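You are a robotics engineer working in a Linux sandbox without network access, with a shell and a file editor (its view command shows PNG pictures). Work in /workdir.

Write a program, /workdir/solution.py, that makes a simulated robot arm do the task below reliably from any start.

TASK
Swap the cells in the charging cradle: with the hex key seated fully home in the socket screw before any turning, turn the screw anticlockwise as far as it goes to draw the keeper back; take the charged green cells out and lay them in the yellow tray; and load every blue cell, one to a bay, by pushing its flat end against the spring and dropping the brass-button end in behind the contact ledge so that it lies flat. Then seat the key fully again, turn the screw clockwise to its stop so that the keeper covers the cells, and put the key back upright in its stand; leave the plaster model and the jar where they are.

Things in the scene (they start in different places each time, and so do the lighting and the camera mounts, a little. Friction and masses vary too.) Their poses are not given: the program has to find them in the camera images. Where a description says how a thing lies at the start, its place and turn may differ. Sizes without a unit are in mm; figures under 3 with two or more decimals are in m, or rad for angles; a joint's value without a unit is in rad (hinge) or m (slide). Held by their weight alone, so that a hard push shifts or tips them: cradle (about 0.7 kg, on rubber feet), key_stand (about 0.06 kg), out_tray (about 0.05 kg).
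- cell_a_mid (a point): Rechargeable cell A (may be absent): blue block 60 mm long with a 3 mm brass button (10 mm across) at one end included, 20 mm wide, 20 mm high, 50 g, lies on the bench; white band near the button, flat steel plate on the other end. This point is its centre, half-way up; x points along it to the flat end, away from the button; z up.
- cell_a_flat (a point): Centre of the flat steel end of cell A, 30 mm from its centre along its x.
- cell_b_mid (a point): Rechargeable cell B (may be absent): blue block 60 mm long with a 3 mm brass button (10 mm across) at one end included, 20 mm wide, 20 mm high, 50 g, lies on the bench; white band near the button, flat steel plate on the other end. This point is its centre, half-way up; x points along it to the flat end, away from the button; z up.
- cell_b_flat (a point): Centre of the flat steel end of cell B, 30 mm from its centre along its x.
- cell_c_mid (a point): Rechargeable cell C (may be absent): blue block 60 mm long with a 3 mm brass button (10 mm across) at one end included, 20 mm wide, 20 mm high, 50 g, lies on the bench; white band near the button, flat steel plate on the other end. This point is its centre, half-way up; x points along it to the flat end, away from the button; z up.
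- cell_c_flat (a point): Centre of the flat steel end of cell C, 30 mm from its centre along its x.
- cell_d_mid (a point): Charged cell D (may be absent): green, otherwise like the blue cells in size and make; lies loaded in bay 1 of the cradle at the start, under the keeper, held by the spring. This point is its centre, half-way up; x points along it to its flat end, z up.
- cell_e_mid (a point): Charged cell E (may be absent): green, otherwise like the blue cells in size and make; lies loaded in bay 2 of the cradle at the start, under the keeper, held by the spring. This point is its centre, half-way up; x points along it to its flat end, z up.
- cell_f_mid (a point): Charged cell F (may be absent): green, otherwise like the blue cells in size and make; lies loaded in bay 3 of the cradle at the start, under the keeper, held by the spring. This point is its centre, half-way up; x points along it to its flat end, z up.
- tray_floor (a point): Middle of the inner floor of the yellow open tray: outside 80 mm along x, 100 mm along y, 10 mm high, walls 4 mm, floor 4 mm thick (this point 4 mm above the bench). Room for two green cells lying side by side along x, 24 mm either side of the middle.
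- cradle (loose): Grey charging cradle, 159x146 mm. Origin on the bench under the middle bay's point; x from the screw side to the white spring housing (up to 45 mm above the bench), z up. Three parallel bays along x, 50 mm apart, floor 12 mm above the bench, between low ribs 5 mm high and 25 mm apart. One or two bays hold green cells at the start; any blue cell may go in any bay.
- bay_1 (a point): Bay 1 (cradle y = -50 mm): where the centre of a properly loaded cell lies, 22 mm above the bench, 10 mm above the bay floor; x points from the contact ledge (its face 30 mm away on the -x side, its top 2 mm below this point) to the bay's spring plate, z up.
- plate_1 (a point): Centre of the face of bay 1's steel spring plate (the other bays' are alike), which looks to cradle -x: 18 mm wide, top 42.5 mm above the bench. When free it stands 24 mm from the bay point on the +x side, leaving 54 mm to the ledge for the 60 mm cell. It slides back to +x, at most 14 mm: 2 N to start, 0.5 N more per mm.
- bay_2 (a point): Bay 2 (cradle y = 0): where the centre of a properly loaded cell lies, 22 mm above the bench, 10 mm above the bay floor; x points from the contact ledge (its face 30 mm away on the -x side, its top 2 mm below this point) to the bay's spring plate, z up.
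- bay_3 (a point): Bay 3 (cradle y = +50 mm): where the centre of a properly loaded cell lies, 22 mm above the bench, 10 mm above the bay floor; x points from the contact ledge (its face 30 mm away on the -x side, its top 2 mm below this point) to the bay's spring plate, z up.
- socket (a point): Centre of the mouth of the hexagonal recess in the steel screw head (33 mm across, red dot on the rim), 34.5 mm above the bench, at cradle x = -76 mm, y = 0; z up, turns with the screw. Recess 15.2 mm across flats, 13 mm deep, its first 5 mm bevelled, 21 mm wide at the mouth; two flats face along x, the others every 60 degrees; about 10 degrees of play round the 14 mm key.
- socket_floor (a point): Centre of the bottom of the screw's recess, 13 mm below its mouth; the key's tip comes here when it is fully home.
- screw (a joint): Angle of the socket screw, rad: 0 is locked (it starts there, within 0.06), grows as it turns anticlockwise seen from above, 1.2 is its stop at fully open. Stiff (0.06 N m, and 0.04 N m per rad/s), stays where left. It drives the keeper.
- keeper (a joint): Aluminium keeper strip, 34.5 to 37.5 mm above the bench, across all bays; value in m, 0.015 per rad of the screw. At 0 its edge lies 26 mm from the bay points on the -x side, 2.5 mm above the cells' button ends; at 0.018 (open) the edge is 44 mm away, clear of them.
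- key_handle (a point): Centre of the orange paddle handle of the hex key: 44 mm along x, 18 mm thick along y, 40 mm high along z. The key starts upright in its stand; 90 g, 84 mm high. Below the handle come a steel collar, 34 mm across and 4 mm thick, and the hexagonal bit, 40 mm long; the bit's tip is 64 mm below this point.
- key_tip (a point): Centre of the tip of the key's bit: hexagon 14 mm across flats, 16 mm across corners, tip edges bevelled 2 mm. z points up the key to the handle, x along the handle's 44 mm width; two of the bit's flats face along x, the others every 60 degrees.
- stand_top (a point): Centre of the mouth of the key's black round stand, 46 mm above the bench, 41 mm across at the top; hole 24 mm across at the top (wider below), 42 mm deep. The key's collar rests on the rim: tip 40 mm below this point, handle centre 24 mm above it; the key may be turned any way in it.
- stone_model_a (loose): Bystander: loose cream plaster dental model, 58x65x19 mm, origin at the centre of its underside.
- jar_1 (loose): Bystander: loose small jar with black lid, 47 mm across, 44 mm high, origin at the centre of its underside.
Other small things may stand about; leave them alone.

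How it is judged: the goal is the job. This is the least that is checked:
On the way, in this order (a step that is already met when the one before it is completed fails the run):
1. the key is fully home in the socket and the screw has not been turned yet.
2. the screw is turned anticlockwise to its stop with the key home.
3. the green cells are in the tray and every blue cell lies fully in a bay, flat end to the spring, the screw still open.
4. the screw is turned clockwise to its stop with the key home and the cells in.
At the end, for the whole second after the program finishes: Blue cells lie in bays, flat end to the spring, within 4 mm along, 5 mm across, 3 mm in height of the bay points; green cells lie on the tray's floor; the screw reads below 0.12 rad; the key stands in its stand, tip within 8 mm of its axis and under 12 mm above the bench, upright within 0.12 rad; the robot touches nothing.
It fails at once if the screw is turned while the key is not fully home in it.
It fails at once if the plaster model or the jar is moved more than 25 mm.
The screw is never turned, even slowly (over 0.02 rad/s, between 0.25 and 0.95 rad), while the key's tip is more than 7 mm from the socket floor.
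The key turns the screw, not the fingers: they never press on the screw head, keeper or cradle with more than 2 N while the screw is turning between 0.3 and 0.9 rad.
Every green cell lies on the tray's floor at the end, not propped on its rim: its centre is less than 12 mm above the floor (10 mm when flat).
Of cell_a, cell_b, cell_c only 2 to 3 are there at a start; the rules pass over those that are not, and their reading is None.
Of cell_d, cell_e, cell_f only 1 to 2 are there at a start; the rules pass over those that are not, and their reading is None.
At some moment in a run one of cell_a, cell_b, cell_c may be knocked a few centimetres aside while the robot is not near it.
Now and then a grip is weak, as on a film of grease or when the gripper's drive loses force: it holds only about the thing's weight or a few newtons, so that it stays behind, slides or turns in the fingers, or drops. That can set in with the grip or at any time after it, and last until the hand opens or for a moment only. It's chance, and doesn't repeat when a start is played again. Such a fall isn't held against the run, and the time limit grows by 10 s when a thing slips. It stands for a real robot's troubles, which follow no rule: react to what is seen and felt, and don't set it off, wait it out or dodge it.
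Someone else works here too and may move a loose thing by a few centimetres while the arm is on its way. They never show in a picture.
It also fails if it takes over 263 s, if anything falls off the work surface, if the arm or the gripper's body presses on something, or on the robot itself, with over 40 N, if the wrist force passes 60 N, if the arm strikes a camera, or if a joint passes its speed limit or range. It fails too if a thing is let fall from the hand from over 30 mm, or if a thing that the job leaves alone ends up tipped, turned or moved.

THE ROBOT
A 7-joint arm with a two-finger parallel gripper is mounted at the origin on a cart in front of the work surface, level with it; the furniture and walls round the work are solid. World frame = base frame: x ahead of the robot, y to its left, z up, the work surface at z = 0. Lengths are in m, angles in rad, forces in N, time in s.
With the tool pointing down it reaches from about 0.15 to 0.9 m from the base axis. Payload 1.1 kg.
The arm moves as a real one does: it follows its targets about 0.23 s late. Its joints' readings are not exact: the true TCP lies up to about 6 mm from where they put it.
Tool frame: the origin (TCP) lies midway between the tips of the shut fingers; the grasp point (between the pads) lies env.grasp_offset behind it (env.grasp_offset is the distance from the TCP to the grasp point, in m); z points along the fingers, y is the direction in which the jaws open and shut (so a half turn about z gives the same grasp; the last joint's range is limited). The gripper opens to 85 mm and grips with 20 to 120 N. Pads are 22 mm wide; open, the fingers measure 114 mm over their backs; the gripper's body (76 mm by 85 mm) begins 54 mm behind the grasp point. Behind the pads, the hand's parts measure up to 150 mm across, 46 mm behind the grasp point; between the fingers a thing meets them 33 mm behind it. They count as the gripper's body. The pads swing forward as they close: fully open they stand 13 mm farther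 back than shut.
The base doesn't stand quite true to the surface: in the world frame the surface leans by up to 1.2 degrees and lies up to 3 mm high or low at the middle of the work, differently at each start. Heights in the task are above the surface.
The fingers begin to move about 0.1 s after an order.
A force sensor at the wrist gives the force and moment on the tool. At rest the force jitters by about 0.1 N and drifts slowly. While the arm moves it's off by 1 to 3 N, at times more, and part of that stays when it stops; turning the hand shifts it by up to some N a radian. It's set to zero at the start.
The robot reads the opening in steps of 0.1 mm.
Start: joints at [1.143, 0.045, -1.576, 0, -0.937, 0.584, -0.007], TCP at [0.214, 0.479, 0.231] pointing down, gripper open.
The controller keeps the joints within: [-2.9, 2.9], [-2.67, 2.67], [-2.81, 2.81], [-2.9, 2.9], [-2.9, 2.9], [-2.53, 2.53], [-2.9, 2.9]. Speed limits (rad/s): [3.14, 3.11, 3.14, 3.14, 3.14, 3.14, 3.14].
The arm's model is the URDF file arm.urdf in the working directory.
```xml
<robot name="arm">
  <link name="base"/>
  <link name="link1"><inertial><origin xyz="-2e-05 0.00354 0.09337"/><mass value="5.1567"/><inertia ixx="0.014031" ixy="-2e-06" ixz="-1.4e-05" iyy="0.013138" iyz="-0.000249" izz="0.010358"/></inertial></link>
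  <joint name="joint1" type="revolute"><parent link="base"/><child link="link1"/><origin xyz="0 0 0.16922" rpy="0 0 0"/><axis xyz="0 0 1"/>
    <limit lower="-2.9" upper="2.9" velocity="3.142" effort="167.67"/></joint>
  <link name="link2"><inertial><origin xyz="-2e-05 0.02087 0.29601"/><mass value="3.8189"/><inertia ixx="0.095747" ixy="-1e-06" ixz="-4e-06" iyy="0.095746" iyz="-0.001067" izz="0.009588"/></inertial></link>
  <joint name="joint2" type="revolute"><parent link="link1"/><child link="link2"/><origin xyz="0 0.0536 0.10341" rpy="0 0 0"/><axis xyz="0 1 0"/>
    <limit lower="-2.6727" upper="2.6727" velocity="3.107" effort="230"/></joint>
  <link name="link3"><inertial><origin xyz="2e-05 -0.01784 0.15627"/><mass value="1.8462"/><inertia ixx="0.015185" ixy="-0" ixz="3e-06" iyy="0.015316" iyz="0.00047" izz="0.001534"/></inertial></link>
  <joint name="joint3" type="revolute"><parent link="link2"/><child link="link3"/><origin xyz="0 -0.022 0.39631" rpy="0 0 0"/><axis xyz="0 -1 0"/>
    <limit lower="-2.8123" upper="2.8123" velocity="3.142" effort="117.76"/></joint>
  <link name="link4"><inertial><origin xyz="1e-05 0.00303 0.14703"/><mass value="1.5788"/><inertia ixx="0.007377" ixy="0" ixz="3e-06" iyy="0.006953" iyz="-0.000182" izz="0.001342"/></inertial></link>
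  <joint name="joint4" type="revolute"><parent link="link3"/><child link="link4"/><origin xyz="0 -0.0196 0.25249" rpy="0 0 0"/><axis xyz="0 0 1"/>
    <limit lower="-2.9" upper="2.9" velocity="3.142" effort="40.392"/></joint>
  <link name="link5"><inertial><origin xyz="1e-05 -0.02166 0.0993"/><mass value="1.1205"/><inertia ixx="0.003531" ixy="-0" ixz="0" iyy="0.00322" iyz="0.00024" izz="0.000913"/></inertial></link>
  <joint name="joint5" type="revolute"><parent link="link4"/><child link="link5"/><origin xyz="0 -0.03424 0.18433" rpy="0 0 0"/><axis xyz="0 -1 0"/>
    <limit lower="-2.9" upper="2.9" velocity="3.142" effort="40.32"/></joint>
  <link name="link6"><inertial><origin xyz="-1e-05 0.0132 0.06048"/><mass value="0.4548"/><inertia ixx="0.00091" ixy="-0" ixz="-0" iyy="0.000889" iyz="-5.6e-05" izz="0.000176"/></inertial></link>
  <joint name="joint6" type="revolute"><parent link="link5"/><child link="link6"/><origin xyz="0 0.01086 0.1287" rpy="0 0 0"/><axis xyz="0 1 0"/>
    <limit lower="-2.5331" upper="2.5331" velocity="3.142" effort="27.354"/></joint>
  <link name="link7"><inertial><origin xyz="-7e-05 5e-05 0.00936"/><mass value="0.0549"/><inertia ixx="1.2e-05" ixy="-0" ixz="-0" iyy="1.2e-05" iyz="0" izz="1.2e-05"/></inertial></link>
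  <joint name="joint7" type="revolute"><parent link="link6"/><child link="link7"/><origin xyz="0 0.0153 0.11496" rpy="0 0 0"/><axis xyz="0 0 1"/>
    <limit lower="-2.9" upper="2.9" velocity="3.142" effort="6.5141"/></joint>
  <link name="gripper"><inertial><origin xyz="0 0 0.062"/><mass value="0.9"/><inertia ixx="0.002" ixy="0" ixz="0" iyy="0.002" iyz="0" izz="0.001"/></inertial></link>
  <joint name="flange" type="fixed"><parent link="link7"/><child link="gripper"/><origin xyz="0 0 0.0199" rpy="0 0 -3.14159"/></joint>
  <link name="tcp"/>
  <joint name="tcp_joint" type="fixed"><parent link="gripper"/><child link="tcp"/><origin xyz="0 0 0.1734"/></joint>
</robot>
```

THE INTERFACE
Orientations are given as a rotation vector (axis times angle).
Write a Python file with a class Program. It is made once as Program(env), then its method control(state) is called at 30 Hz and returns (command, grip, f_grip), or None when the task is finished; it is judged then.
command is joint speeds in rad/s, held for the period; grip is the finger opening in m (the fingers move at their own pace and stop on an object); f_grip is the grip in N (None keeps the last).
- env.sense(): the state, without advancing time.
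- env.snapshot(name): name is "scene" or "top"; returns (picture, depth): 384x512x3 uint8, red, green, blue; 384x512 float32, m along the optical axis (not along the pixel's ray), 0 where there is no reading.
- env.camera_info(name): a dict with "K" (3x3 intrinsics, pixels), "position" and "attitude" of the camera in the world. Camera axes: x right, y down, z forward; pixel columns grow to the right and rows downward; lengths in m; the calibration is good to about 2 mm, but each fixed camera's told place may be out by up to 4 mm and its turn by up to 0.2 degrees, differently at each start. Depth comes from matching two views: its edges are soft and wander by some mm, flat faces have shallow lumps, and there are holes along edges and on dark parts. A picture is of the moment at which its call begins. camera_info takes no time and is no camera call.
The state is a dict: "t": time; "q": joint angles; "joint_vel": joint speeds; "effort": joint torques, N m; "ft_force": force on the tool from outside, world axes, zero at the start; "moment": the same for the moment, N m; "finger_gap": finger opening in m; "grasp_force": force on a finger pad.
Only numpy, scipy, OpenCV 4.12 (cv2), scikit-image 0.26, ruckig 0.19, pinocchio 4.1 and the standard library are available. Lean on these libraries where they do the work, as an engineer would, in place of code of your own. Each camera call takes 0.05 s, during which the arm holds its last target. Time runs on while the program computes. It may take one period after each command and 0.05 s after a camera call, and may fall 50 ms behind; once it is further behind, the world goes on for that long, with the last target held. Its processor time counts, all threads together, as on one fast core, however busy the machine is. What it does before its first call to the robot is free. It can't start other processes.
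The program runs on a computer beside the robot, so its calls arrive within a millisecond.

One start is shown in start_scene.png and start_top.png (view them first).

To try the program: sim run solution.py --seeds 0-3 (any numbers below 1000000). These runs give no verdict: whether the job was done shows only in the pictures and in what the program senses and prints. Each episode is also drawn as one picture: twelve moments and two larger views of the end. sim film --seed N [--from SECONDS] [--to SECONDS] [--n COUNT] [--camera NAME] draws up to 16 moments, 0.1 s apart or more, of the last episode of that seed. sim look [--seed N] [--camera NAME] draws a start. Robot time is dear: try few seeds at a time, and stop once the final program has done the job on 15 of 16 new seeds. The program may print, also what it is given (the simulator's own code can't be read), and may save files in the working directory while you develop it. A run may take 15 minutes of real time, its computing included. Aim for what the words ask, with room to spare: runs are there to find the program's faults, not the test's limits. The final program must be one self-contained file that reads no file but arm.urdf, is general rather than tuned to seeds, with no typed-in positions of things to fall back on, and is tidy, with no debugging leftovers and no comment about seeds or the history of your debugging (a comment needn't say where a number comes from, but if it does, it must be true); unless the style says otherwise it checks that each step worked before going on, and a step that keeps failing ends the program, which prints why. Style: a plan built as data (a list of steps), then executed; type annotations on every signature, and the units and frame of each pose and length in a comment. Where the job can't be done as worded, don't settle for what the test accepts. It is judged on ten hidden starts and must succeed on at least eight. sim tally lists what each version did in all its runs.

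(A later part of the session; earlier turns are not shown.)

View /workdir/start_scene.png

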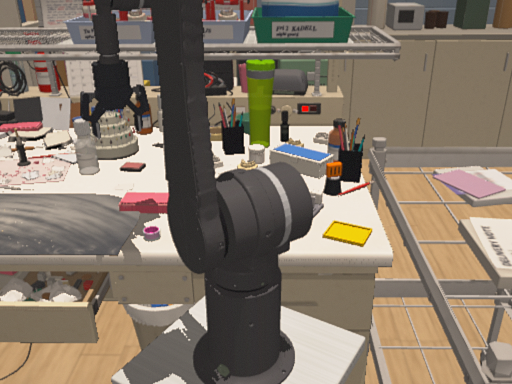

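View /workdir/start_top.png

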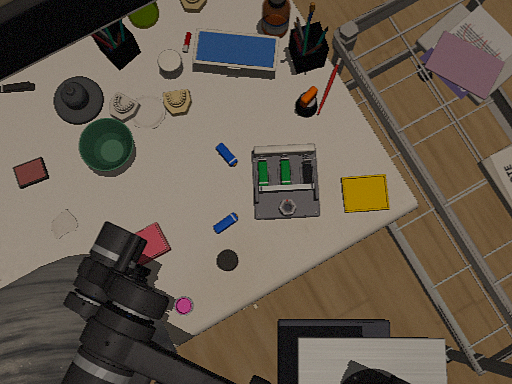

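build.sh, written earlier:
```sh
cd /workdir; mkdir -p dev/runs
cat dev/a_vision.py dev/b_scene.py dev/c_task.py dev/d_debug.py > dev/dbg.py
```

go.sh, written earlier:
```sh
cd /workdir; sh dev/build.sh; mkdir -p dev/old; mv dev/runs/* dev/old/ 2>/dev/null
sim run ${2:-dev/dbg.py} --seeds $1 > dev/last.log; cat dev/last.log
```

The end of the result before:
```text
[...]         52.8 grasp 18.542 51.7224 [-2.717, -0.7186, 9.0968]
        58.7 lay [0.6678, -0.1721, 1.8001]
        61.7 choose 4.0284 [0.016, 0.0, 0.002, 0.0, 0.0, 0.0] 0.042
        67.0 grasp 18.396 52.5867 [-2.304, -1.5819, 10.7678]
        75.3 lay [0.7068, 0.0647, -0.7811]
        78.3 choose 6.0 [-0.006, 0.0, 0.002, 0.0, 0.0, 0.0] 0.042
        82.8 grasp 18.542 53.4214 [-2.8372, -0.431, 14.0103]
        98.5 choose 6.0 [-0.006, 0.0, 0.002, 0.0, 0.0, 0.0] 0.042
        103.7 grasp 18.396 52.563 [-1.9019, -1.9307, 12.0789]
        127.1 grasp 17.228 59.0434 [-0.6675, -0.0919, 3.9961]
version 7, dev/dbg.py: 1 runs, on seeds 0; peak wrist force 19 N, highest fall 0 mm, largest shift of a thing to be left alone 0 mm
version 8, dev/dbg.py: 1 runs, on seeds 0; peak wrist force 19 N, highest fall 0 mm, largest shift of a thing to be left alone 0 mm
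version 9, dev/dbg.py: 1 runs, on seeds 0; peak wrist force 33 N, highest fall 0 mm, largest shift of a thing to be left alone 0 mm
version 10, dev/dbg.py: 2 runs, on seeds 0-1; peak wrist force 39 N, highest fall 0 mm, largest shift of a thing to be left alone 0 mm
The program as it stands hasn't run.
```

```bash
cd /workdir && cat dev/a_vision.py
```

```bash
cd /workdir && cat dev/b_scene.py; cat dev/d_debug.py dev/go.sh dev/build.sh dev/lg.py dev/pv.py
```

```bash
cd /workdir && head -c 29000 dev/c_task.py
```

```bash
cd /workdir && tail -c +29001 dev/c_task.py
```

```text
"""Swap the cells in the charging cradle.

Units: m, rad, N and s throughout; the constant MM turns millimetres into metres.

Frames:
  bench  the world frame, leaned and raised so that the work surface is z = 0. Every pose is in
         this frame unless its comment says otherwise.
  hand   origin at the TCP, z up the fingers towards the wrist, y along the jaws' travel.
  cradle, cell, tray, key  as in the task's description; the key's origin is its tip.

A pose is the vector (x, y, z, yaw, lean, tilt): turn by yaw about z and by lean about the turned
y axis, then tip the whole by tilt about the bench's x axis.

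Things are found in the top camera by fitting rendered models to the picture. The arm is matched
to the camera by touching the bench and by showing its fingertips.
"""
from __future__ import annotations

from collections import deque
from dataclasses import dataclass, field
from functools import partial
from itertools import product
from typing import Any, Callable, Generator, Optional, Sequence

import cv2
import numpy as np
import pinocchio as pin
from ruckig import InputParameter, Ruckig, Trajectory
from scipy.optimize import least_squares
from scipy.spatial.transform import Rotation

Array = np.ndarray
Command = tuple[Array, float, float]  # joint speeds rad/s, finger opening m, grip N
Action = Generator[Command, None, Any]

MM = 1e-3
DT = 1 / 30  # s, control period
X, Y, Z, YAW, LEAN, TILT = range(6)

# Cradle frame: lengths in m, angles in rad.
BAY_Y = (-50 * MM, 0.0, 50 * MM)
BAY_FLOOR = 12 * MM
PLATE_X = 24 * MM  # face of a free spring plate
CRADLE_TOP = 45 * MM
SOCKET_X = -76 * MM
SOCKET_MOUTH = 34.5 * MM
SOCKET_FLOOR = 21.5 * MM
SOCKET_PLAY = 0.3  # the key leads the screw that it drives by this: the play, and the give of the flats
SCREW_SHUT, SCREW_OPEN = 0.0, 1.2
KEEPER_PITCH = 0.015  # m per rad of the screw
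# Other things, in their own frames, m.
CELL_LENGTH, CELL_WIDTH = 60 * MM, 20 * MM
TRAY_FLOOR = 4 * MM
HANDLE_WIDTH, HANDLE_THICKNESS, HANDLE_Z = 44 * MM, 18 * MM, 64 * MM
STAND_TOP = 46 * MM
STOWED_TIP = 6 * MM  # height of the key's tip when its collar rests on the stand


class Fault(Exception):
    """An attempt at a step did not work; the text says why."""


# ------------------------------------------------------------------------------------ geometry

def pose(x: float = 0, y: float = 0, z: float = 0, yaw: float = 0, lean: float = 0,
         tilt: float = 0) -> Array:
    return np.array([x, y, z, yaw, lean, tilt], float)


def rotation(p: Array) -> Array:
    return Rotation.from_euler("yzx", p[[LEAN, YAW, TILT]]).as_matrix()


def to_outer(p: Array, points: Any) -> Array:
    """Points (m) given in the frame at pose p, in the frame that p is given in."""
    return np.asarray(points, float) @ rotation(p).T + p[:3]


def to_inner(p: Array, points: Any) -> Array:
    """The inverse of to_outer."""
    return (np.asarray(points, float) - p[:3]) @ rotation(p)


def offset(p: Array, x: float = 0, y: float = 0, z: float = 0, yaw: float = 0) -> Array:
    """The level pose p, moved (m) and turned (rad) in its own frame."""
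    return pose(*to_outer(p, (x, y, z)), p[YAW] + yaw)


def wrap(angle: float, period: float = 2 * np.pi, about: float = 0.0) -> float:
    """The angle (rad) that is equal up to whole periods and nearest to about."""
    return (angle - about + period / 2) % period - period / 2 + about


def apart(a: Array, b: Array) -> float:
    """Level distance (m) between two poses or points."""
    return float(np.hypot(*(a[:2] - b[:2])))


# -------------------------------------------------------------------------------------- models

# Rough colours of faces that look up, as red, green, blue relative to the bench's.
COLOURS = {
    "bench": (1, 1, 1), "white": (1, 1, 1), "deck": (.58, .58, .58), "steel": (.85, .85, .85),
    "recess": (.38, .38, .38), "black": (.12, .12, .12), "pad": (.6, .6, .6),
    "blue": (.15, .5, 1.2), "green": (.15, .95, .3), "orange": (1.4, .6, .05),
    "yellow": (1.3, 1.1, .05), "brass": (1, .75, .3),
}
# Weights on red, green, blue. The coloured ones are zero on grey, so shadows hardly show in them.
CHANNELS = {"grey": (1 / 3, 1 / 3, 1 / 3), "blue": (-1, 0, 1), "green": (-.9, 1, -.1),
            "orange": (1, 0, -1), "yellow": (.5, .5, -1)}


@dataclass(frozen=True)
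class Solid:
    """A convex prism or frustum."""
    corners: Array  # m; the lower ring, then the upper ring, both anticlockwise from above
    colour: str


def box(x: Sequence[float], y: Sequence[float], z: Sequence[float], colour: str) -> Solid:
    """A box from its (low, high) extents in mm."""
    ring = [(x[0], y[0]), (x[1], y[0]), (x[1], y[1]), (x[0], y[1])]
    return Solid(np.array([(*c, h) for h in z for c in ring]) * MM, colour)


def bevelled(solid: Solid, by: float) -> list[Solid]:
    """A box with its upper edges cut off by a length in mm."""
    low, high = solid.corners[:4], solid.corners[4:]
    shoulder = high - (0, 0, by * MM)
    top = high - np.sign(high - high.mean(0)) * (by * MM, by * MM, 0)
    return [Solid(np.vstack([low, shoulder]), solid.colour), Solid(np.vstack([shoulder, top]), solid.colour)]


def prism(sides: int, across: Sequence[float], z: Sequence[float], colour: str, x: float = 0,
          yaw: float = 0) -> Solid:
    """A regular prism at x with a flat facing yaw (rad); (lower, upper) widths and heights, mm."""
    a = yaw + (np.arange(sides) + .5) * 2 * np.pi / sides
    ring = np.c_[np.cos(a), np.sin(a)] / (2 * np.cos(np.pi / sides))
    rings = [np.c_[ring * w + (x, 0), np.full(sides, h)] for w, h in zip(across, z)]
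    return Solid(np.vstack(rings) * MM, colour)


def placed(p: Array, solids: list[Solid]) -> list[Solid]:
    turn = rotation(p).T
    return [Solid(s.corners @ turn + p[:3], s.colour) for s in solids]


# Models list their solids in drawing order, far ones first. Sizes that the task's description
# does not give were measured in the top camera's pictures.

def cradle_model(screw: float) -> list[Solid]:
    """Cradle frame; screw is the screw's angle, rad."""
    edge = -26 - screw * KEEPER_PITCH / MM
    return [box((-98, 61), (-73, 73), (0, 12), "deck"),
            *[box((-25, 23), (y - 10.5, y + 10.5), (12, 12.1), "black") for y in (-50, 0, 50)],
            box((-34.5, -30), (-62, 62), (12, 20), "black"),
            box((44.5, 60), (-67, 67), (12, 45), "white"),
            *[box((-62, -26), (y - 4, y + 4), (12, 39), "deck") for y in (-67, 67)],
            box((edge - 12, edge + .5), (-62, 62), (34.5, 37.5), "white"),
            prism(6, (33, 33), (20, 34.5), "steel", -76, screw),
            prism(6, (19, 19), (33, 33.1), "recess", -76, screw)]


def cell_model(colour: str) -> list[Solid]:
    """Cell frame."""
    half = (-9.4, 9.4)  # the edges are rounded
    return [box((-30, -27), (-4.5, 4.5), (-4.5, 4.5), "brass"), box((-27, -22), half, half, colour),
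            box((-22, -19), half, half, "white"), box((-19, 29), half, half, colour)]


# Key frame; the stand's and the tray's origins are on the bench under their middles.
KEY = [prism(6, (14, 14), (0, 40), "steel"), prism(12, (34, 34), (40, 44), "steel"),
       *bevelled(box((-21, 21), (-8.3, 8.3), (44.5, 84), "orange"), 2.5)]
HANDLE_STRIPES = [box((x - 1.7, x + 1.7), (8.3, 8.5), (51, 76), "black") for x in (-11, 0, 11)]  # on its +y face
STAND = [prism(16, (49, 41), (0, 46), "black")]
TRAY = [box((-40, 40), (-50, 50), (0, 10), "yellow")]


def finger_model(gap: float, side: int) -> list[Solid]:
    """Hand frame: the finger on the +y (side 1) or -y (side -1) side at an opening of gap, m."""
    def span(inner: float, outer: float) -> list[float]:
        return sorted(side * (gap / MM / 2 + d) for d in (inner, outer))
    parts = [box((-11, 11), span(0, 6.5), (0, 37.5), "pad"), box((-7, 7), span(6.5, 13), (5.5, 50), "black"),
             box((-14, 14), span(2, 30), (45, 75), "black")]
    return parts if side > 0 else parts[::-1]


GRIPPER_BODY = [box((-20, 20), (-75, 75), (60, 100), "black"), box((-38, 38), (-43, 43), (73, 174), "black")]


# -------------------------------------------------------------------------------------- vision

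GRID = 2 * MM  # cell size of plan views; their rows run along x and their columns along y
PLAN_ORIGIN = np.array([0.1, -0.5])  # m; plan views cover the arm's reach ahead of its base
PLAN_SHAPE = (400, 650)
REACH = 0.85  # m from the base axis


def plan_to_bench(index: Any) -> Array:
    """Level position (m) of a plan view's (row, column)."""
    return PLAN_ORIGIN + GRID * np.asarray(index, float)


PLAN_XY = plan_to_bench(np.moveaxis(np.indices(PLAN_SHAPE), 0, -1))
IN_REACH = np.linalg.norm(PLAN_XY, axis=-1) < REACH


def disc(radius: int) -> Array:
    return cv2.getStructuringElement(cv2.MORPH_ELLIPSE, (2 * radius + 1, 2 * radius + 1))


def grown(mask: Array, radius: int) -> Array:
    return cv2.dilate(mask.astype(np.uint8), disc(radius)) > 0


class Camera:
    """The top camera; it fixes the bench frame from the plane that it sees at the start."""

    def __init__(self, env: Any) -> None:
        self.env = env
        info = env.camera_info("top")
        self.k = np.asarray(info["K"])
        self.turn = Rotation.from_rotvec(info["attitude"]).as_matrix()
        self.position = np.asarray(info["position"], float)  # m
        depth = env.snapshot("top")[1]
        v, u = np.indices(depth.shape)
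        self.rays = np.dstack([u, v, np.ones_like(u)]) @ np.linalg.inv(self.k).T  # camera frame
        points = self.points(depth)[::2, ::2].reshape(-1, 3)  # m, still in the world frame
        points = points[(abs(points[:, Z]) < .03) & (np.hypot(*points[:, :2].T) < 1)]
        basis = np.c_[points[:, :2], np.ones(len(points))]
        plane = least_squares(lambda c: basis @ c - points[:, Z], np.zeros(3), lambda c: basis,
                              loss="cauchy", f_scale=5 * MM).x
        # Bench frame in the world frame.
        self.bench_turn = Rotation.from_rotvec([plane[1], -plane[0], 0]).as_matrix()
        self.bench_origin = np.array([0, 0, plane[2]])  # m
        self.turn = self.bench_turn.T @ self.turn
        self.position = self.bench_turn.T @ (self.position - self.bench_origin)
        self.matrix = self.k @ self.turn.T @ np.c_[np.eye(3), -self.position]

    def points(self, depth: Array) -> Array:
        """The point (m) seen in each pixel, NaN where there is no reading."""
        return np.where(depth > 0, depth, np.nan)[..., None] * self.rays @ self.turn.T + self.position

    def project(self, points: Array) -> Array:
        """Pixels (column, row) of points, m."""
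        h = points @ self.matrix[:, :3].T + self.matrix[:, 3]
        return h[..., :2] / h[..., 2:]

    def outline(self, solids: list[Solid]) -> Array:
        """The pixels that the solids cover."""
        covered = np.zeros(self.rays.shape[:2], np.uint8)
        for solid in solids:
            cv2.fillConvexPoly(covered, cv2.convexHull(np.round(self.project(solid.corners)).astype(np.int32)), 1)
        return covered > 0

    def picture(self, hand: list[Solid]) -> Picture:
        """The mean of two frames; hand is the gripper and its load, which hide what is under them."""
        frames = [self.env.snapshot("top") for _ in range(2)]
        rgb = np.mean([f[0] for f in frames], axis=0, dtype=np.float32)
        points = self.points(np.maximum(frames[0][1], frames[1][1]))
        level = rgb[(abs(points[..., Z]) < 12 * MM) & (np.hypot(points[..., X], points[..., Y]) < REACH)]
        lit = level[level.sum(1) > np.median(level.sum(1))]
        arm = cv2.morphologyEx((points[..., Z] > .14).astype(np.uint8), cv2.MORPH_CLOSE, disc(5))
        return Picture(self, rgb / np.median(lit, axis=0), points, grown((arm > 0) | self.outline(hand), 3))


@dataclass
class Picture:
    camera: Camera
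    rgb: Array  # the lit bench is (1, 1, 1)
    points: Array  # m, per pixel
    hidden: Array  # pixels in which the robot, or some other tall thing, hides the work

    def plan(self, image: Array, z: float) -> Array:
        """An image as a plan view that is true for things at height z, m."""
        grid = np.array([[0, GRID, PLAN_ORIGIN[0]], [GRID, 0, PLAN_ORIGIN[1]], [0, 0, z], [0, 0, 1]])
        return cv2.warpPerspective(image.astype(np.float32), self.camera.matrix @ grid,
                                   PLAN_SHAPE[::-1], flags=cv2.INTER_LINEAR | cv2.WARP_INVERSE_MAP)

    def mask(self, colour: str) -> Array:
        """Pixels of one of the strong colours, lit or in shadow."""
        r, g, b = np.moveaxis(self.rgb, -1, 0)
        if colour == "blue":
            return (b > 1.7 * r + .1) & (b > 1.3 * g)
        if colour == "green":
            return (g > 1.7 * r + .08) & (g > 1.55 * b)
        if colour == "orange":
            return (r > 2.2 * b + .25) & (g > .28 * r) & (g < .66 * r)
        return (g > 2.5 * b + .1) & (g > .68 * r) & (g < 1.1 * r)

    def bare(self) -> Array:
        """Pixels that show nothing but bench, lit or in shadow."""
        grey = self.rgb.mean(-1)
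        even = cv2.morphologyEx(grey, cv2.MORPH_GRADIENT, disc(1)) < .5 * grey
        return (np.ptp(self.rgb, axis=-1) < .2 * grey) & (grey > .35) & even & (abs(self.points[..., Z]) < 14 * MM)


def render(camera: Camera, solids: list[Solid], corner: Array, shape: tuple[int, int]) -> tuple[Array, Array]:
    """Each face's share of each pixel in a window, and each face's rough colour.

    corner is the window's first pixel (column, row). Face 0 is the bench; faces of one colour
    that look the same way count as one.
    """
    fine = 4  # samples per pixel side
    canvas = np.zeros((shape[0] * fine, shape[1] * fine), np.uint8)
    labels = {("bench", 0, 0): 0}
    shades = [1.0]
    for solid in solids:
        n = len(solid.corners) // 2
        uv = np.round(((camera.project(solid.corners) - corner + .5) * fine - .5) * 16).astype(np.int32)
        sides = [[i, (i + 1) % n, n + (i + 1) % n, n + i] for i in range(n)]
        for face in [list(range(n, 2 * n)), list(range(n - 1, -1, -1)), *sides]:
            if cv2.contourArea(uv[face], oriented=True) < 0:
                (ax, ay, az), (bx, by, bz) = (solid.corners[face[1:3]] - solid.corners[face[0]]).tolist()
                nx, ny, nz = ay * bz - az * by, az * bx - ax * bz, ax * by - ay * bx
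                up = max(nz, 0) / (nx * nx + ny * ny + nz * nz) ** .5
                facing = (solid.colour, round(3 * up), 0 if up > .9 else round(np.arctan2(ny, nx) * 2 / np.pi) % 4)
                if facing not in labels:
                    labels[facing] = len(shades)
                    shades.append(.4 + .6 * up)
                cv2.fillConvexPoly(canvas, uv[face], labels[facing], shift=4)
    pixel = (np.arange(canvas.shape[0]) // fine * shape[1])[:, None] + np.arange(canvas.shape[1]) // fine
    counts = np.bincount((pixel * len(labels) + canvas).ravel(), minlength=shape[0] * shape[1] * len(labels))
    colours = [np.multiply(COLOURS[facing[0]], shade) for facing, shade in zip(labels, shades)]
< truncated lines 325-331 >
...l's parameters to the picture; returns them and the share of contrast explained.

    The best of starts is refined; steps are changes of the parameters that move the model by about
    half a pixel. The faces' brightness is fitted too, so the lighting does not matter. Only the
    pixels near the points around (m; by default the model) count, less those in ignore. For the
    silhouette of a black thing all that is much lighter counts as one, which hides its shadow.
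    """
    camera = picture.camera
    if around is None:
        around = np.vstack([s.corners for s in model(np.asarray(starts[0], float))])
    region = grown(camera.outline([Solid(around, "")]), 4)
    u, v, width, height = cv2.boundingRect(region.astype(np.uint8))
    window = np.s_[v:v + height, u:u + width]
    used = (region if ignore is None else region & ~ignore)[window].ravel()
    if used.sum() < 100:
        return np.asarray(starts[0], float), 0.0
    mix = np.array([CHANNELS[c] for c in channels], np.float32).T
    seen = np.maximum(picture.rgb[window].reshape(-1, 3) @ mix, 0)
    ceiling = .42 if silhouette else np.inf
    if silhouette:
        seen = np.minimum(seen - np.percentile(seen[used], 8) + COLOURS["black"][0], ceiling)

    def detail(values: Array, blur: float) -> Array:
        """Band-pass filter: drops what is finer than blur (pixels) and slow changes of lighting."""
        image = (values * used[:, None]).reshape(height, width, -1).astype(np.float32)
        band = cv2.GaussianBlur(image, (0, 0), blur) - .8 * cv2.GaussianBlur(image, (0, 0), 4 * blur)
        return band.reshape(len(used), -1)[used].ravel().astype(float)

    def misfit(scaled: Array, blur: float) -> Array:
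        shares, colours = render(camera, model(scaled * steps), np.array([u, v]), (height, width))
        rough, a = np.clip(colours @ mix, 0, ceiling), shares[used]
        trust = 20 * blur ** 2  # weight of the rough colours, in pixels
        levels = rough + np.linalg.solve(a.T @ a + trust * np.eye(len(rough)), a.T @ (seen[used] - a @ rough))
        return detail(seen - shares @ levels, blur)

    def near(change: Array) -> Array:
        return misfit(best + change, blur)

    def slopes(change: Array) -> Array:
        nudges = np.eye(len(change)) * .6 * blur
        return np.column_stack([near(change + n) - near(change - n) for n in nudges]) / (1.2 * blur)

    tries = [np.divide(s, steps) for s in starts]
    for blur in (2, .7):
        best = min(tries, key=lambda s: np.abs(misfit(s, blur)).sum())
        result = least_squares(near, np.zeros(len(best)), slopes, loss="soft_l1", f_scale=.05,
                               x_scale=2 * blur, ftol=2e-3, max_nfev=7)
        best = best + result.x
        tries.append(best)
    contrast = detail(seen - seen[used].mean(0), blur)
    return best * steps, float(1 - result.fun @ result.fun / (contrast @ contrast + 1e-9))


def stencil(patches: Sequence[tuple[Any, Any, float]], yaw: float, radius: int) -> Array:
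    """A plan-view kernel of rectangles (x extent, y extent, value; mm), turned by yaw, rad."""
    x, y = (np.indices((2 * radius + 1,) * 2) - radius) * GRID / MM
    along, across = x * np.cos(yaw) + y * np.sin(yaw), y * np.cos(yaw) - x * np.sin(yaw)
    kernel = np.zeros(x.shape, np.float32)
    for xs, ys, value in patches:
        kernel[(along > xs[0]) & (along < xs[1]) & (across > ys[0]) & (across < ys[1])] = value
    return kernel


def best_bar(view: Array, length: float, width: float, rim: float) -> tuple[Array, float]:
    """The level pose at which a length x width (m) bar best covers a 0..1 plan view, and its cover.

    Whatever lies in a 10 mm border round the bar counts against it, weighted by rim.
    """
    v0, u0, columns, rows = cv2.boundingRect((view > .5).astype(np.uint8))
    if not rows:
        return pose(), 0.0
    radius = int(np.hypot(length, width) / 2 / GRID) + 8
    part = view[u0:u0 + rows, v0:v0 + columns]
    a, b = length / MM / 2, width / MM / 2
    best, cover = pose(), -np.inf
    for yaw in np.arange(18) * np.pi / 18:
        kernel = stencil([((-a - 10, a + 10), (-b - 10, b + 10), -rim), ((-a, a), (-b, b), 1)], yaw, radius)
        score = cv2.filter2D(part, -1, kernel / (kernel > 0).sum(), borderType=cv2.BORDER_CONSTANT)
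        _, peak, _, (column, row) = cv2.minMaxLoc(score)
        if peak > cover:
            best, cover = pose(*plan_to_bench((u0 + row, v0 + column)), 0, yaw), peak
    return best, cover


def blobs(picture: Picture, colour: str, z: float, least: float, most: float) -> list[Array]:
    """Plan views, for height z (m), of the patches of a colour with areas from least to most, m^2."""
    view = picture.plan(picture.mask(colour), z)
    joined = cv2.morphologyEx((view > .5).astype(np.uint8), cv2.MORPH_CLOSE, disc(2))
    count, labels, stats, centres = cv2.connectedComponentsWithStats(joined)
    return [(labels == i).astype(np.float32) for i in range(1, count)
            if least < stats[i, cv2.CC_STAT_AREA] * GRID ** 2 < most
            and IN_REACH[int(centres[i, 1]), int(centres[i, 0])]]


def fit_level(picture: Picture, solids: list[Solid], starts: Sequence[Array], channel: str,
              yaw_step: float, ignore: Optional[Array] = None) -> tuple[Array, float]:
    """Fit the position and yaw of a thing whose height and lean are those of starts[0]."""
    def full(p: Array) -> Array:
        return pose(p[0], p[1], starts[0][Z], p[2], starts[0][LEAN], starts[0][TILT])
    found, score = fit(picture, lambda p: placed(full(p), solids), [s[[X, Y, YAW]] for s in starts],
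                       (MM, MM, yaw_step), [channel], ignore=ignore)
    return full(found), score


def fit_cradle(picture: Picture, guess: Array, screws: Sequence[float]) -> tuple[Array, float, float]:
    """The cradle's pose near guess, its screw's angle (rad) near one of screws, and the fit's score."""
    things = grown(picture.mask("blue") | picture.mask("green") | picture.mask("orange"), 2)
    p, score = fit(picture, lambda p: placed(pose(p[0], p[1], 0, p[2]), cradle_model(p[3])),
                   [(guess[X], guess[Y], guess[YAW], s) for s in screws], (MM, MM, .012, .07), ["grey"],
                   ignore=things | picture.hidden)
    return pose(p[0], p[1], 0, p[2]), float(p[3]), score


def search_cradle(picture: Picture, yaws: Array) -> Array:
    """A rough pose of the cradle: the best match of its light and dark parts at any of yaws, rad."""
    view = picture.plan(np.minimum(picture.rgb.min(-1), 1), 25 * MM)
    view = cv2.resize(view, None, fx=.5, fy=.5, interpolation=cv2.INTER_AREA)
    patches = [((-113, 70), (-85, 85), 1), ((-102, 47), (-73, 73), .55), ((-90, -58), (-16, 16), .7),
               ((-46, -26), (-62, 62), .75), *[((-24, 22), (y - 12, y + 12), .15) for y in (-50, 0, 50)]]
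    radius, best, match = 70, pose(), -np.inf
    padded = cv2.copyMakeBorder(view, *[radius // 2] * 4, cv2.BORDER_REPLICATE)
    for yaw in yaws:
        kernel = stencil(patches, yaw, radius)[::2, ::2]
        inside = (kernel > 0).astype(np.float32)
        kernel = (kernel - kernel[kernel > 0].mean()) * inside
        product_, total, squares = (cv2.matchTemplate(image, k, cv2.TM_CCORR) for image, k in
                                    ((padded, kernel), (padded, inside), (padded ** 2, inside)))
        score = product_ / np.sqrt(np.maximum(squares - total ** 2 / inside.sum(), 20))
        _, peak, _, (column, row) = cv2.minMaxLoc(score * IN_REACH[::2, ::2])
        if peak > match:
            best, match = pose(*plan_to_bench((2 * row + .5, 2 * column + .5)), 0, yaw), peak
    return best


def find_tray(picture: Picture) -> Optional[Array]:
    views = blobs(picture, "yellow", 8 * MM, 3500 * MM ** 2, 11000 * MM ** 2)
    if not views:
        return None
    (column, row), (first, second), degrees = cv2.minAreaRect(cv2.findNonZero(max(views, key=np.sum)))
    yaw = -np.radians(degrees) + (0 if first > second else np.pi / 2)
    tray, score = fit_level(picture, TRAY, [pose(*plan_to_bench((row, column)), 0, yaw)], "yellow", .02,
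                            grown(picture.mask("green"), 2))
    return tray if score > .6 else None


def band_side(picture: Picture, cell: Array) -> float:
    """Positive if the white band is at the -x end of the cell at this pose, negative if at +x."""
    x, y = np.meshgrid(np.arange(17, 24) * MM, np.arange(-6, 7, 2) * MM)
    whiteness = []
    for end in (-1, 1):
        pixels = picture.camera.project(to_outer(cell, np.dstack([end * x, y, 0 * x + CELL_WIDTH / 2])))
        red = cv2.remap(picture.rgb[..., 0], pixels.astype(np.float32), None, cv2.INTER_LINEAR)
        whiteness.append(np.median(red, axis=0).max())
    return float(whiteness[0] - whiteness[1])


def find_cells(picture: Picture, colour: str, floor: Callable[[Array], float]) -> list[Array]:
    """Poses of the cells of a colour; floor gives the height (m) of what lies under a pose."""
    area = CELL_LENGTH * CELL_WIDTH
    cells = []
    for view in blobs(picture, colour, 25 * MM, .5 * area, 4 * area):
        while True:
            guess, cover = best_bar(view, 56 * MM, CELL_WIDTH, .15)
            if cover < .55:
                break
            view[(abs(to_inner(guess, np.dstack([PLAN_XY, view]))[..., :2]) < (.032, .012)).all(-1)] = 0
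            guess[Z] = floor(guess) + CELL_WIDTH / 2
            guess, _ = fit_level(picture, [box((-28, 28), (-10, 10), (-10, 10), colour)], [guess], colour, .04)
            if band_side(picture, guess) < 0:
                guess[YAW] += np.pi
            starts = [offset(guess, x=x * MM) for x in (-1, -5, -3, 1, 3)]
            cell, score = fit_level(picture, cell_model(colour), starts, colour, .04)
            DEBUG(colour, cell, score, cover, band_side(picture, cell))
            if score > .5:
                cells.append(cell)
    return cells


def find_upright_key(picture: Picture, tip_z: float) -> Optional[Array]:
    """The pose of the key if it stands upright with its tip at height tip_z, m."""
    best, best_score = None, .5
    for view in blobs(picture, "orange", tip_z + 80 * MM, 500 * MM ** 2, 1900 * MM ** 2):
        guess, _ = best_bar(view, HANDLE_WIDTH, HANDLE_THICKNESS, .3)
        guess[Z] = tip_z
        key, score = fit_level(picture, KEY[2:], [guess], "orange", .05, picture.hidden)
        DEBUG("key", key, score)
        if score > best_score:
            best, best_score = key, score
    return best


def find_stand(picture: Picture, near: Array, key: Optional[Array] = None) -> Optional[Array]:
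    """The pose of the stand, the round black thing within 80 mm of the pose near; key may stand in it."""
    in_front = grown(picture.camera.outline([] if key is None else placed(key, KEY[1:])), 1)
    dark = picture.plan((picture.rgb.mean(-1) < .38) & ~picture.hidden, STAND_TOP / 2)
    dark = np.maximum(dark, .6 * picture.plan(in_front, STAND_TOP / 2))
    ring = 1.5 * np.pad(disc(11), 6) - .5 * disc(17)
    match = cv2.filter2D(dark, -1, ring / disc(11).sum())
    _, cover, _, (column, row) = cv2.minMaxLoc(match * (np.linalg.norm(PLAN_XY - near[:2], axis=-1) < .08))
    starts = plan_to_bench((row, column)) + np.array(list(product((0, -5, 5, 10), (0, -5, 5)))) * MM
    around = to_outer(pose(*starts[0]), prism(8, (62, 56), (0, 46), "").corners)
    xy, score = fit(picture, lambda p: placed(pose(*p), STAND), starts, (MM, MM),
                    ["grey"], around, ignore=picture.hidden | in_front, silhouette=True)
    DEBUG("stand", xy, cover, score)
    return pose(*xy) if cover > .45 and score > .5 else None


def find_fingertips(picture: Picture, hand: Array) -> Optional[Array]:
    """How far (x, y; m) the shut, tilted fingers are seen from where the pose hand puts them."""
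    solids = placed(hand, finger_model(0, -1) + finger_model(0, 1))
    shift = np.zeros(2)
    for reach in (12, 2):  # mm; a wide search, then a close fit
        window = box((-11 - reach, 11 + reach), (0, 13), (-reach, 10 + reach), "")
        starts = shift + np.array(list(product(np.linspace(-reach, reach, 7 if reach > 2 else 3), repeat=2))) * MM
        shift, score = fit(picture, lambda p: placed(pose(*p), solids), starts, (MM, MM), ["grey"],
                           to_outer(hand + pose(*shift), window.corners), silhouette=True)
        DEBUG("tips", shift, score)
    return shift if score > .55 else None


@dataclass
class Load:
    """A thing in the fingers."""
    colour: str  # "blue" or "green" for a cell, "orange" for the key
    grip: Array  # its pose in the hand frame; only x, z and lean can differ from zero

    @property
    def is_key(self) -> bool:
        return self.colour == "orange"

    @property
    def width(self) -> float:
        """Between the pads, m."""
        return HANDLE_THICKNESS if self.is_key else CELL_WIDTH

    @property
    def force(self) -> float:
        """Of the grip, N; a cell is held by the fingertips, which a hard grip would splay."""
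        return 60.0 if self.is_key else 50.0

    @property
    def solids(self) -> list[Solid]:
        return KEY if self.is_key else cell_model(self.colour)

    def hand_for(self, goal: Array) -> Array:
        """The hand pose that puts the load at the untilted pose goal."""
        hand = pose(yaw=goal[YAW], lean=goal[LEAN] - self.grip[LEAN])
        hand[:3] = goal[:3] - rotation(hand) @ self.grip[:3]
        return hand


def find_grip(picture: Picture, hand: Array, load: Load, ignore: Array) -> Optional[Array]:
    """The pose in the hand frame of the load, seen in the tilted hand at pose hand."""
    centre = np.array([0, 0, HANDLE_Z if load.is_key else 0])  # m, the middle of the coloured part
    coloured = KEY[2:] + HANDLE_STRIPES if load.is_key else load.solids

    def grip(p: Array) -> Array:
        turned = pose(lean=p[2])
        return pose(*(np.array([p[0], 0, p[1]]) - to_outer(turned, centre)), lean=p[2])

    def model(p: Array) -> list[Solid]:
        return placed(hand, placed(grip(p), coloured) + finger_model(load.width, 1))

    expected = np.append(to_outer(load.grip, centre)[[X, Z]], load.grip[LEAN])
    found, score = fit(picture, model, [expected], (MM, 1.5 * MM, .05), [load.colour], ignore=ignore)
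    DEBUG("grip", load.colour, (found - expected) * (1e3, 1e3, 1), score)
    if score < .62:
        changes = product(np.arange(-24, 25, 8) * MM, np.arange(-24, 9, 8) * MM, (-.6, -.3, 0, .3, .6))
        around = to_outer(hand, box((-55, 55), (-10, 10), (-40, 45), "").corners)
        found, score = fit(picture, model, [expected + c for c in changes], (MM, 1.5 * MM, .05),
                           [load.colour], around, ignore)
        DEBUG("grip again", load.colour, (found - expected) * (1e3, 1e3, 1), score)
    if score < .5:
        return None
    # What is within the noise of the measurement is better known from how the thing was picked up.
    noise = (3 * MM, 3 * MM, .09) if load.is_key else (1.5 * MM, 3 * MM, .06)
    return grip(np.where(abs(found - expected) < noise, expected, found))
```

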